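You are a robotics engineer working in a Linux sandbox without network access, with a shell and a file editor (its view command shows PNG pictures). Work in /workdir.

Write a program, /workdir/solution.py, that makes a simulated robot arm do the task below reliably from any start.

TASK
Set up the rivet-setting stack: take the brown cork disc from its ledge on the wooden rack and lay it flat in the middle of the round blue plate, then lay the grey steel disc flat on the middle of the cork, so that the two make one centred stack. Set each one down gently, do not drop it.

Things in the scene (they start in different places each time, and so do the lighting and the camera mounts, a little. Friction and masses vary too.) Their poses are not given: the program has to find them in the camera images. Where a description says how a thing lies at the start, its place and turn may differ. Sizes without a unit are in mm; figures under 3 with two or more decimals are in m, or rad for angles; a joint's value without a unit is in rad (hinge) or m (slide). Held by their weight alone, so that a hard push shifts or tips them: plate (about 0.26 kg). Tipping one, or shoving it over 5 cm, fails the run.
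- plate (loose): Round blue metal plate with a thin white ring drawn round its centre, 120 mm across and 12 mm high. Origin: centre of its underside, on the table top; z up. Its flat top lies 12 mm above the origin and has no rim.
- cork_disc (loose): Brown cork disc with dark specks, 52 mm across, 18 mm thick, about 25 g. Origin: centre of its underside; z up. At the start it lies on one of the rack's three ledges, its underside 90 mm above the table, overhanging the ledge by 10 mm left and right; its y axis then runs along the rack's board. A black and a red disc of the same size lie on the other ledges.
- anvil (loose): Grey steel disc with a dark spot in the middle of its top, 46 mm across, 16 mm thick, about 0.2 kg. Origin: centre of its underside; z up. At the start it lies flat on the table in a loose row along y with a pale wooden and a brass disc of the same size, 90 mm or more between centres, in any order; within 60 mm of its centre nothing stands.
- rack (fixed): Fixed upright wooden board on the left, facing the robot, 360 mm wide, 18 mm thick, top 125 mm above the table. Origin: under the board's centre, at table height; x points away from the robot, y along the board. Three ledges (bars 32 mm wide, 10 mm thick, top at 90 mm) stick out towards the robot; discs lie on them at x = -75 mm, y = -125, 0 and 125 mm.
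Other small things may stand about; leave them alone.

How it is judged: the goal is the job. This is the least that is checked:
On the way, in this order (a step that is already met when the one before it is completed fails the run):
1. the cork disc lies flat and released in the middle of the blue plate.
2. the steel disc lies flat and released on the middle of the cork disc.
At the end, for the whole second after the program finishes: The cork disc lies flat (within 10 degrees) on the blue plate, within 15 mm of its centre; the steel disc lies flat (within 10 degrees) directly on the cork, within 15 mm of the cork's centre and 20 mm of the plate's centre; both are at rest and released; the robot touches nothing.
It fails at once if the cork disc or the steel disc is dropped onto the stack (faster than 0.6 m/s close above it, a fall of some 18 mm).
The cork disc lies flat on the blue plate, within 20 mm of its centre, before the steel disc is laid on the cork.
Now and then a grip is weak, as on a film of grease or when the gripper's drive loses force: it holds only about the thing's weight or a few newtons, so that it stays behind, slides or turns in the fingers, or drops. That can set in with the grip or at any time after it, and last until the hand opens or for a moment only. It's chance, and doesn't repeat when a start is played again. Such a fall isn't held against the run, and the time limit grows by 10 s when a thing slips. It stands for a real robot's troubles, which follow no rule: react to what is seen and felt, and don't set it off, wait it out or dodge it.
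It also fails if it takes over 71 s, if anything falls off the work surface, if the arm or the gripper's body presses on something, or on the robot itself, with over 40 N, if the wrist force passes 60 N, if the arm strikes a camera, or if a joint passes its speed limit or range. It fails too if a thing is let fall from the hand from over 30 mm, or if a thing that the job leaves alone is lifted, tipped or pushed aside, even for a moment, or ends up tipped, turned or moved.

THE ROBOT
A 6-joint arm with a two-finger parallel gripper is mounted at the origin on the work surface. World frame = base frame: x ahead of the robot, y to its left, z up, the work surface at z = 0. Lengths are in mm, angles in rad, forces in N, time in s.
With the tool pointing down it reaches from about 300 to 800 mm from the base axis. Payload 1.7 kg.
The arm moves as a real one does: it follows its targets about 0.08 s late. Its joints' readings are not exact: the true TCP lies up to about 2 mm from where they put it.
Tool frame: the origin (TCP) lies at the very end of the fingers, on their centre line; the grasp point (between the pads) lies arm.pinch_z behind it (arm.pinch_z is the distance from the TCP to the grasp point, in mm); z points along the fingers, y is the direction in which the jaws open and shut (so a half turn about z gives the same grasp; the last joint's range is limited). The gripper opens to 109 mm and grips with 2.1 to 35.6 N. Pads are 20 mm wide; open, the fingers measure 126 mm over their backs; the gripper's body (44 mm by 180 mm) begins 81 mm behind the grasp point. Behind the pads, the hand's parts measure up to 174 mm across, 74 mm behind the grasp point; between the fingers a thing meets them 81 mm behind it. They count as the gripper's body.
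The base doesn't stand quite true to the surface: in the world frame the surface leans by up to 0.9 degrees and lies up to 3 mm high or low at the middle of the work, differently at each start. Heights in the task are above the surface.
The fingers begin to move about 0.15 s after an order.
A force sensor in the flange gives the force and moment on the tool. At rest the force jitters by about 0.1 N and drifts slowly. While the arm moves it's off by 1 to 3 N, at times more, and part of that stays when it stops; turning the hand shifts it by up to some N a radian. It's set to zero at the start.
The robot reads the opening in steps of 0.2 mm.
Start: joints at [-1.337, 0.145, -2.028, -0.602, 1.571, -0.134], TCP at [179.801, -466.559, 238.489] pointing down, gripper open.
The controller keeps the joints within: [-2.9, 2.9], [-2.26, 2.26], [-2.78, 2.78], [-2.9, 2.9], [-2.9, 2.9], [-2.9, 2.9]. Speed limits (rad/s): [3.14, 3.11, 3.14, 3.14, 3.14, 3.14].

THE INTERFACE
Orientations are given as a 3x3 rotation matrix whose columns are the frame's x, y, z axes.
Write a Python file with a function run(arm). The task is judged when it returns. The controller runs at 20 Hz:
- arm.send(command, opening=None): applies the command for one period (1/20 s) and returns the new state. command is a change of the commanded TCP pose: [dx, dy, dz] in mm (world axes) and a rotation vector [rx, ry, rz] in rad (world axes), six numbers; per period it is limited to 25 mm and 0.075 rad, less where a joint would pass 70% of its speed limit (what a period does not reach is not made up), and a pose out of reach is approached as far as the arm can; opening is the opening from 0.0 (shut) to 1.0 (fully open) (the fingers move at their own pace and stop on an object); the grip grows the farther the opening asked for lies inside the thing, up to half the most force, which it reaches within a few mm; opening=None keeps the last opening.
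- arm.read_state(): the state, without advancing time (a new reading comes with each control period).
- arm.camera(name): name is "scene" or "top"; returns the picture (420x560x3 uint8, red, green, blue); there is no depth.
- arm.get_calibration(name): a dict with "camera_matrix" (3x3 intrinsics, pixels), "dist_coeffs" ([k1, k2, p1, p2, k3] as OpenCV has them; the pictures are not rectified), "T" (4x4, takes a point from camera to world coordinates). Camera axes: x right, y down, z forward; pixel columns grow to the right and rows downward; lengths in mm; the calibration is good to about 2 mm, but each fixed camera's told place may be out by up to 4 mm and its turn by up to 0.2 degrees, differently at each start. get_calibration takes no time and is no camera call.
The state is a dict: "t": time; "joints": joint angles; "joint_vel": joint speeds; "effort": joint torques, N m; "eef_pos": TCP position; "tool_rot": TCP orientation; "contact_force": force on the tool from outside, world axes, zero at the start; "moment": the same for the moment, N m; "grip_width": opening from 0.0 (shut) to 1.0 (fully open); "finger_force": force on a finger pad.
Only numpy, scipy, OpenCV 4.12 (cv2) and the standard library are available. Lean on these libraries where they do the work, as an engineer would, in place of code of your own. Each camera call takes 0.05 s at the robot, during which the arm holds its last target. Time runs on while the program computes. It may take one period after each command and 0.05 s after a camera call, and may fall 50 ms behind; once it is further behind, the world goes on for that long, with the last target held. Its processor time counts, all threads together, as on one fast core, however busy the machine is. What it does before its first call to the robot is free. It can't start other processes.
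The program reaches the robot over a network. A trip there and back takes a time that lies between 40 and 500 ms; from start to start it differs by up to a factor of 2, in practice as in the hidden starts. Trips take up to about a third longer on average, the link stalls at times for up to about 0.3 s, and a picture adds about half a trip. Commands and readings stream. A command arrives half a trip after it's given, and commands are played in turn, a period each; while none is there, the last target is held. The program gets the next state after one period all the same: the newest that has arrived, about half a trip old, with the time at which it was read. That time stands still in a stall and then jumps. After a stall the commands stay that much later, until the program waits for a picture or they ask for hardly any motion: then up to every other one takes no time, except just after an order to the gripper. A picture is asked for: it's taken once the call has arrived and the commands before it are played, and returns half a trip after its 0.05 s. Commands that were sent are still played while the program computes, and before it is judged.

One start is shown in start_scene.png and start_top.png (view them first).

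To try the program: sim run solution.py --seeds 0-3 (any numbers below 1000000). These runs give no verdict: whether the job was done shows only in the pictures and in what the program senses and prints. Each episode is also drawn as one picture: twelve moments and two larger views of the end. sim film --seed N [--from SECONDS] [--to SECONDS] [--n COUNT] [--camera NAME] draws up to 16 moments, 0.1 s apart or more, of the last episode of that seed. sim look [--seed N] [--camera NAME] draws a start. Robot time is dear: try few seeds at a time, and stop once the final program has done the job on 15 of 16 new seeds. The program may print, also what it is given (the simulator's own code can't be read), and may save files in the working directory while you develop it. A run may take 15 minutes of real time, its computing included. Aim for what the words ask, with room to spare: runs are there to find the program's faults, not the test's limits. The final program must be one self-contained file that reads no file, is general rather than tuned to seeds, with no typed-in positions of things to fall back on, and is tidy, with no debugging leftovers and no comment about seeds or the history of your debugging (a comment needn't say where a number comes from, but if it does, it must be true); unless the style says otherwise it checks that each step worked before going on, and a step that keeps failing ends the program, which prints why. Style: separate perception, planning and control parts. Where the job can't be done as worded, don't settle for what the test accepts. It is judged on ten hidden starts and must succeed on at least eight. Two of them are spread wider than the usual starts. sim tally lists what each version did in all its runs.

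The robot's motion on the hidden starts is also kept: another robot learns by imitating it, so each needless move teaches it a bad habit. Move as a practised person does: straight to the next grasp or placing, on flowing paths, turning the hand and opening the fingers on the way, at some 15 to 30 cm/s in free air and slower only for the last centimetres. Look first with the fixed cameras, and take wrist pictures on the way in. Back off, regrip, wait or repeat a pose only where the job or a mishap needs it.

View /workdir/start_scene.png

View /workdir/start_top.png

```bash
cd /workdir; ls -la; sim --help; sim run --help; sim look --help; sim film --help; nproc; python3 -V
```

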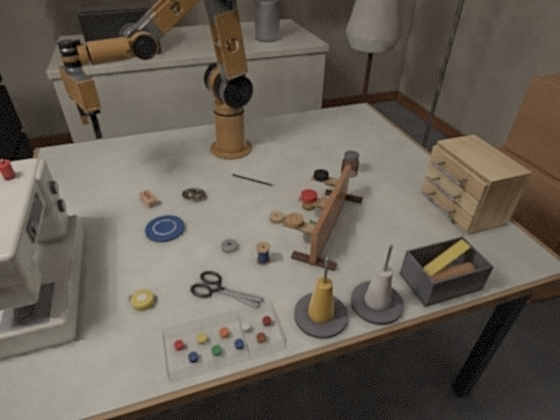

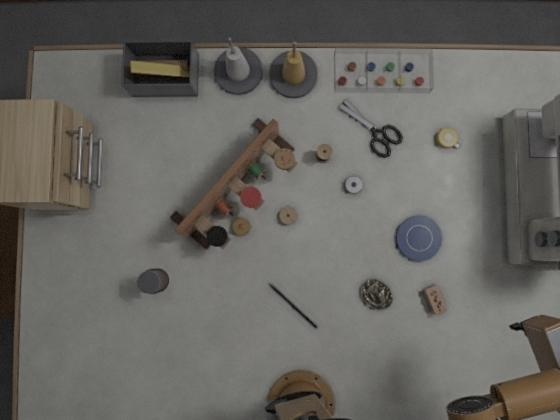

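```text
total 628
drwxr-xr-x  3 agent agent   4096 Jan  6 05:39 .
drwxr-xr-x 23 root  root    4096 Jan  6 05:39 ..
drwxr-xr-x  2 agent agent   4096 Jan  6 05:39 pics
-rw-r--r--  1 agent agent 340612 Jan  1  1970 start_scene.png
-rw-r--r--  1 agent agent 286207 Jan  1  1970 start_top.png
usage: sim [-h] {run,look,film,tally} ...

positional arguments:
  {run,look,film,tally}

options:
  -h, --help            show this help message and exit
usage: sim run [-h] [--seeds SEEDS] [--film] program

positional arguments:
  program

options:
  -h, --help     show this help message and exit
  --seeds SEEDS
  --film
usage: sim look [-h] [--seed SEED] [--camera CAMERA]

options:
  -h, --help       show this help message and exit
  --seed SEED
  --camera CAMERA
usage: sim film [-h] [--seed SEED] [--from START] [--to STOP] [--n N]
                [--camera CAMERA]

options:
  -h, --help       show this help message and exit
  --seed SEED
  --from START
  --to STOP
  --n N
  --camera CAMERA
4
Python 3.13.15
```

```bash
cd /workdir; for s in 1 2 3; do sim look --seed $s; done; sim look --seed 1 --camera top; ls -la pics; sim tally
python3 -c "
import cv2
a=cv2.imread('start_top.png')[100:320,150:460];b=cv2.imread('start_scene.png')[130:300,120:400]
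cv2.imwrite('/tmp/a.png',cv2.resize(a,None,fx=4,fy=4,interpolation=cv2.INTER_CUBIC));cv2.imwrite('/tmp/b.png',cv2.resize(b,None,fx=4.5,fy=4.5,interpolation=cv2.INTER_CUBIC))"
```

View /tmp/a.png

View /tmp/b.png

```text
picture: /workdir/pics/look_1.png
picture: /workdir/pics/look_2.png
picture: /workdir/pics/look_3.png
picture: /workdir/pics/look_4.png
total 1292
drwxr-xr-x 2 agent agent   4096 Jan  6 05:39 .
drwxr-xr-x 3 agent agent   4096 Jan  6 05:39 ..
-rw-r--r-- 1 agent agent 346717 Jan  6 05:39 look_1.png
-rw-r--r-- 1 agent agent 345035 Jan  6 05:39 look_2.png
-rw-r--r-- 1 agent agent 335623 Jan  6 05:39 look_3.png
-rw-r--r-- 1 agent agent 282104 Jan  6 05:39 look_4.png
no runs yet
```

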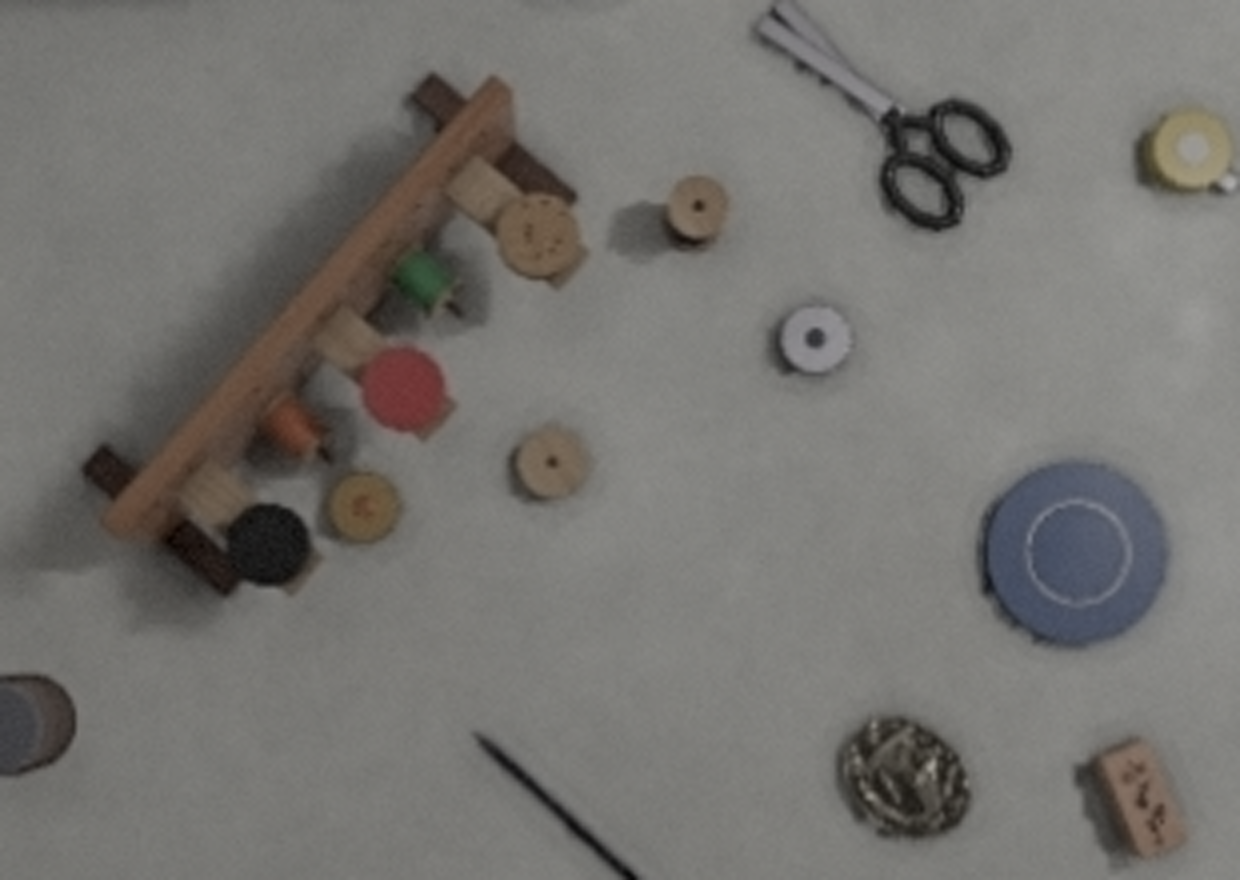

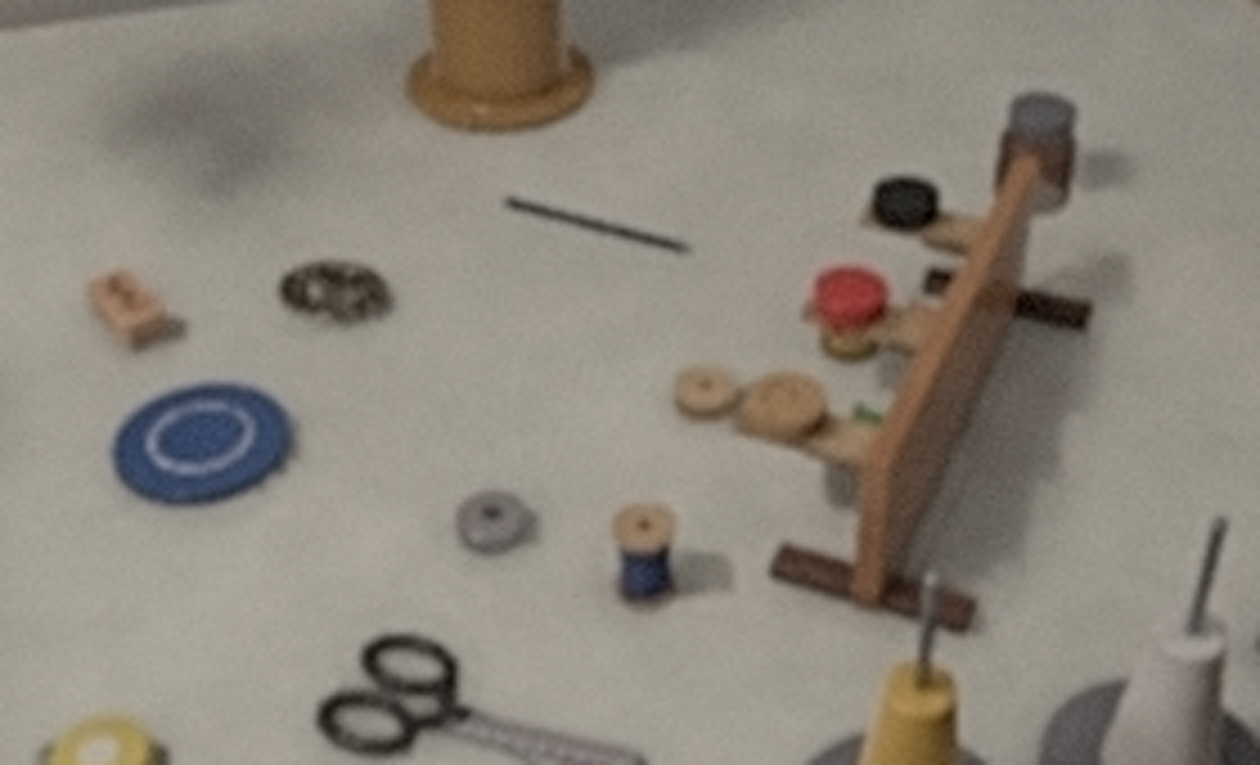

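```bash
cd /workdir; mkdir -p data; cat > probe.py <<'E'
import numpy as np, pickle, glob, time
def run(arm):
    d={}
    s=arm.read_state(); d['s']=s
    for c in ('top','scene'):
        d[c]=arm.camera(c); d['cal_'+c]=arm.get_calibration(c)
        print(c,arm.read_state()['t'])
    n=len(glob.glob('/workdir/data/p*.pkl'))
    pickle.dump(d,open('/workdir/data/p%03d.pkl'%n,'wb'))
    if n==0:
        np.set_printoptions(precision=4,suppress=True)
        print(s,d['cal_top'],d['cal_scene'],arm.pinch_z,[a for a in dir(arm) if a[0]!='_'])
E
sim run probe.py --seeds 0-7; ls data pics
```

```text
seed 0: ran (1.57 s)
  peaks (forces smoothed over 0.04 s; joint_speed as a share of its limit): {'wrist_N': 0.08, 'joint_speed': 0.0}
  printed:
    top 0.1167
    scene 0.2417
seed 1: ran (1.62 s)
  peaks (forces smoothed over 0.04 s; joint_speed as a share of its limit): {'wrist_N': 0.09, 'joint_speed': 0.0}
  printed:
    top 0.125
    scene 0.275
    {'t': 0.0, 'joints': array([-1.337 ,  0.1456, -2.0291, -0.6019,  1.5708, -0.134 ]), 'joint_vel': array([-0.    ,  0.0003,  0.    , -0.0003, -0.0001,  0.0003]), 'effort': array([  0.2214, -24.2794,  17.1782,  -3.1845,   0.0277,   0.0134]), 'eef_pos': array([ 179.6917, -466.1215,  237.6738]), 'tool_rot': array([[ 0.3596, -0.9331, -0.0005],
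           [-0.9331, -0.3596,  0.0019],
           [-0.0019, -0.0003, -1.    ]]), 'contact_force': array([0., 0., 0.]), 'moment': array([0.01  , 0.0067, 0.0038]), 'finger_force': 0.0, 'grip_width': 1.0003401360544217} {'camera_matrix': array([[469.1863,   0.    , 285.9247],
           [  0.    , 469.1863, 212.3545],
           [  0.    ,   0.    ,   1.    ]]), 'dist_coeffs': array([-0.0579,  0.    ,  0.    ,  0.    ,  0.    ]), 'T': array([[  -0.0202,   -0.9957,    0.0909,  404.6154],
           [  -0.9998,    0.0201,   -0.0014,   21.5992],
           [  -0.0004,   -0.0909,   -0.9959, 1240.0429],
           [   0.    ,    0.    ,    0.    ,    1.    ]])} {'camera_matrix': array([[391.6539,   0.    , 277.5046],
           [  0.    , 391.6539, 205.2414],
           [  0.    ,   0.    ,   1.    ]]), 'dist_coeffs': array([-0.0137,  0.    ,  0.    ,  0.    ,  0.    ]), 'T': array([[   0.3358,    0.5604,   -0.7571, 1405.3603],
           [   0.9419,   -0.1978,    0.2714, -292.3757],
           [   0.0024,   -0.8042,   -0.5943,  779.7688],
           [   0.    ,    0.    ,    0.    ,    1.    ]])} 11.5 ['IKError', 'camera', 'get_calibration', 'pinch_z', 'read_state', 'send']
seed 2: ran (1.66 s)
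  peaks (forces smoothed over 0.04 s; joint_speed as a share of its limit): {'wrist_N': 0.01, 'joint_speed': 0.0}
  printed:
    top 0.1333
    scene 0.3
seed 3: ran (1.63 s)
  peaks (forces smoothed over 0.04 s; joint_speed as a share of its limit): {'wrist_N': 0.09, 'joint_speed': 0.0}
  printed:
    top 0.1333
    scene 0.2917
seed 4: ran (1.57 s)
  peaks (forces smoothed over 0.04 s; joint_speed as a share of its limit): {'wrist_N': 0.07, 'joint_speed': 0.0}
  printed:
    top 0.1167
    scene 0.25
seed 5: ran (1.83 s)
  peaks (forces smoothed over 0.04 s; joint_speed as a share of its limit): {'wrist_N': 0.08, 'joint_speed': 0.0}
  printed:
    top 0.1167
    scene 0.4833
seed 6: ran (1.6 s)
  peaks (forces smoothed over 0.04 s; joint_speed as a share of its limit): {'wrist_N': 0.06, 'joint_speed': 0.0}
  printed:
    top 0.1083
    scene 0.275
seed 7: ran (1.61 s)
  peaks (forces smoothed over 0.04 s; joint_speed as a share of its limit): {'wrist_N': 0.09, 'joint_speed': 0.0}
  printed:
    top 0.1167
    scene 0.275
8 run
data:
p000.pkl
p001.pkl
p002.pkl
p003.pkl
p004.pkl
p005.pkl
p006.pkl
p007.pkl

pics:
look_1.png
look_2.png
look_3.png
look_4.png
```

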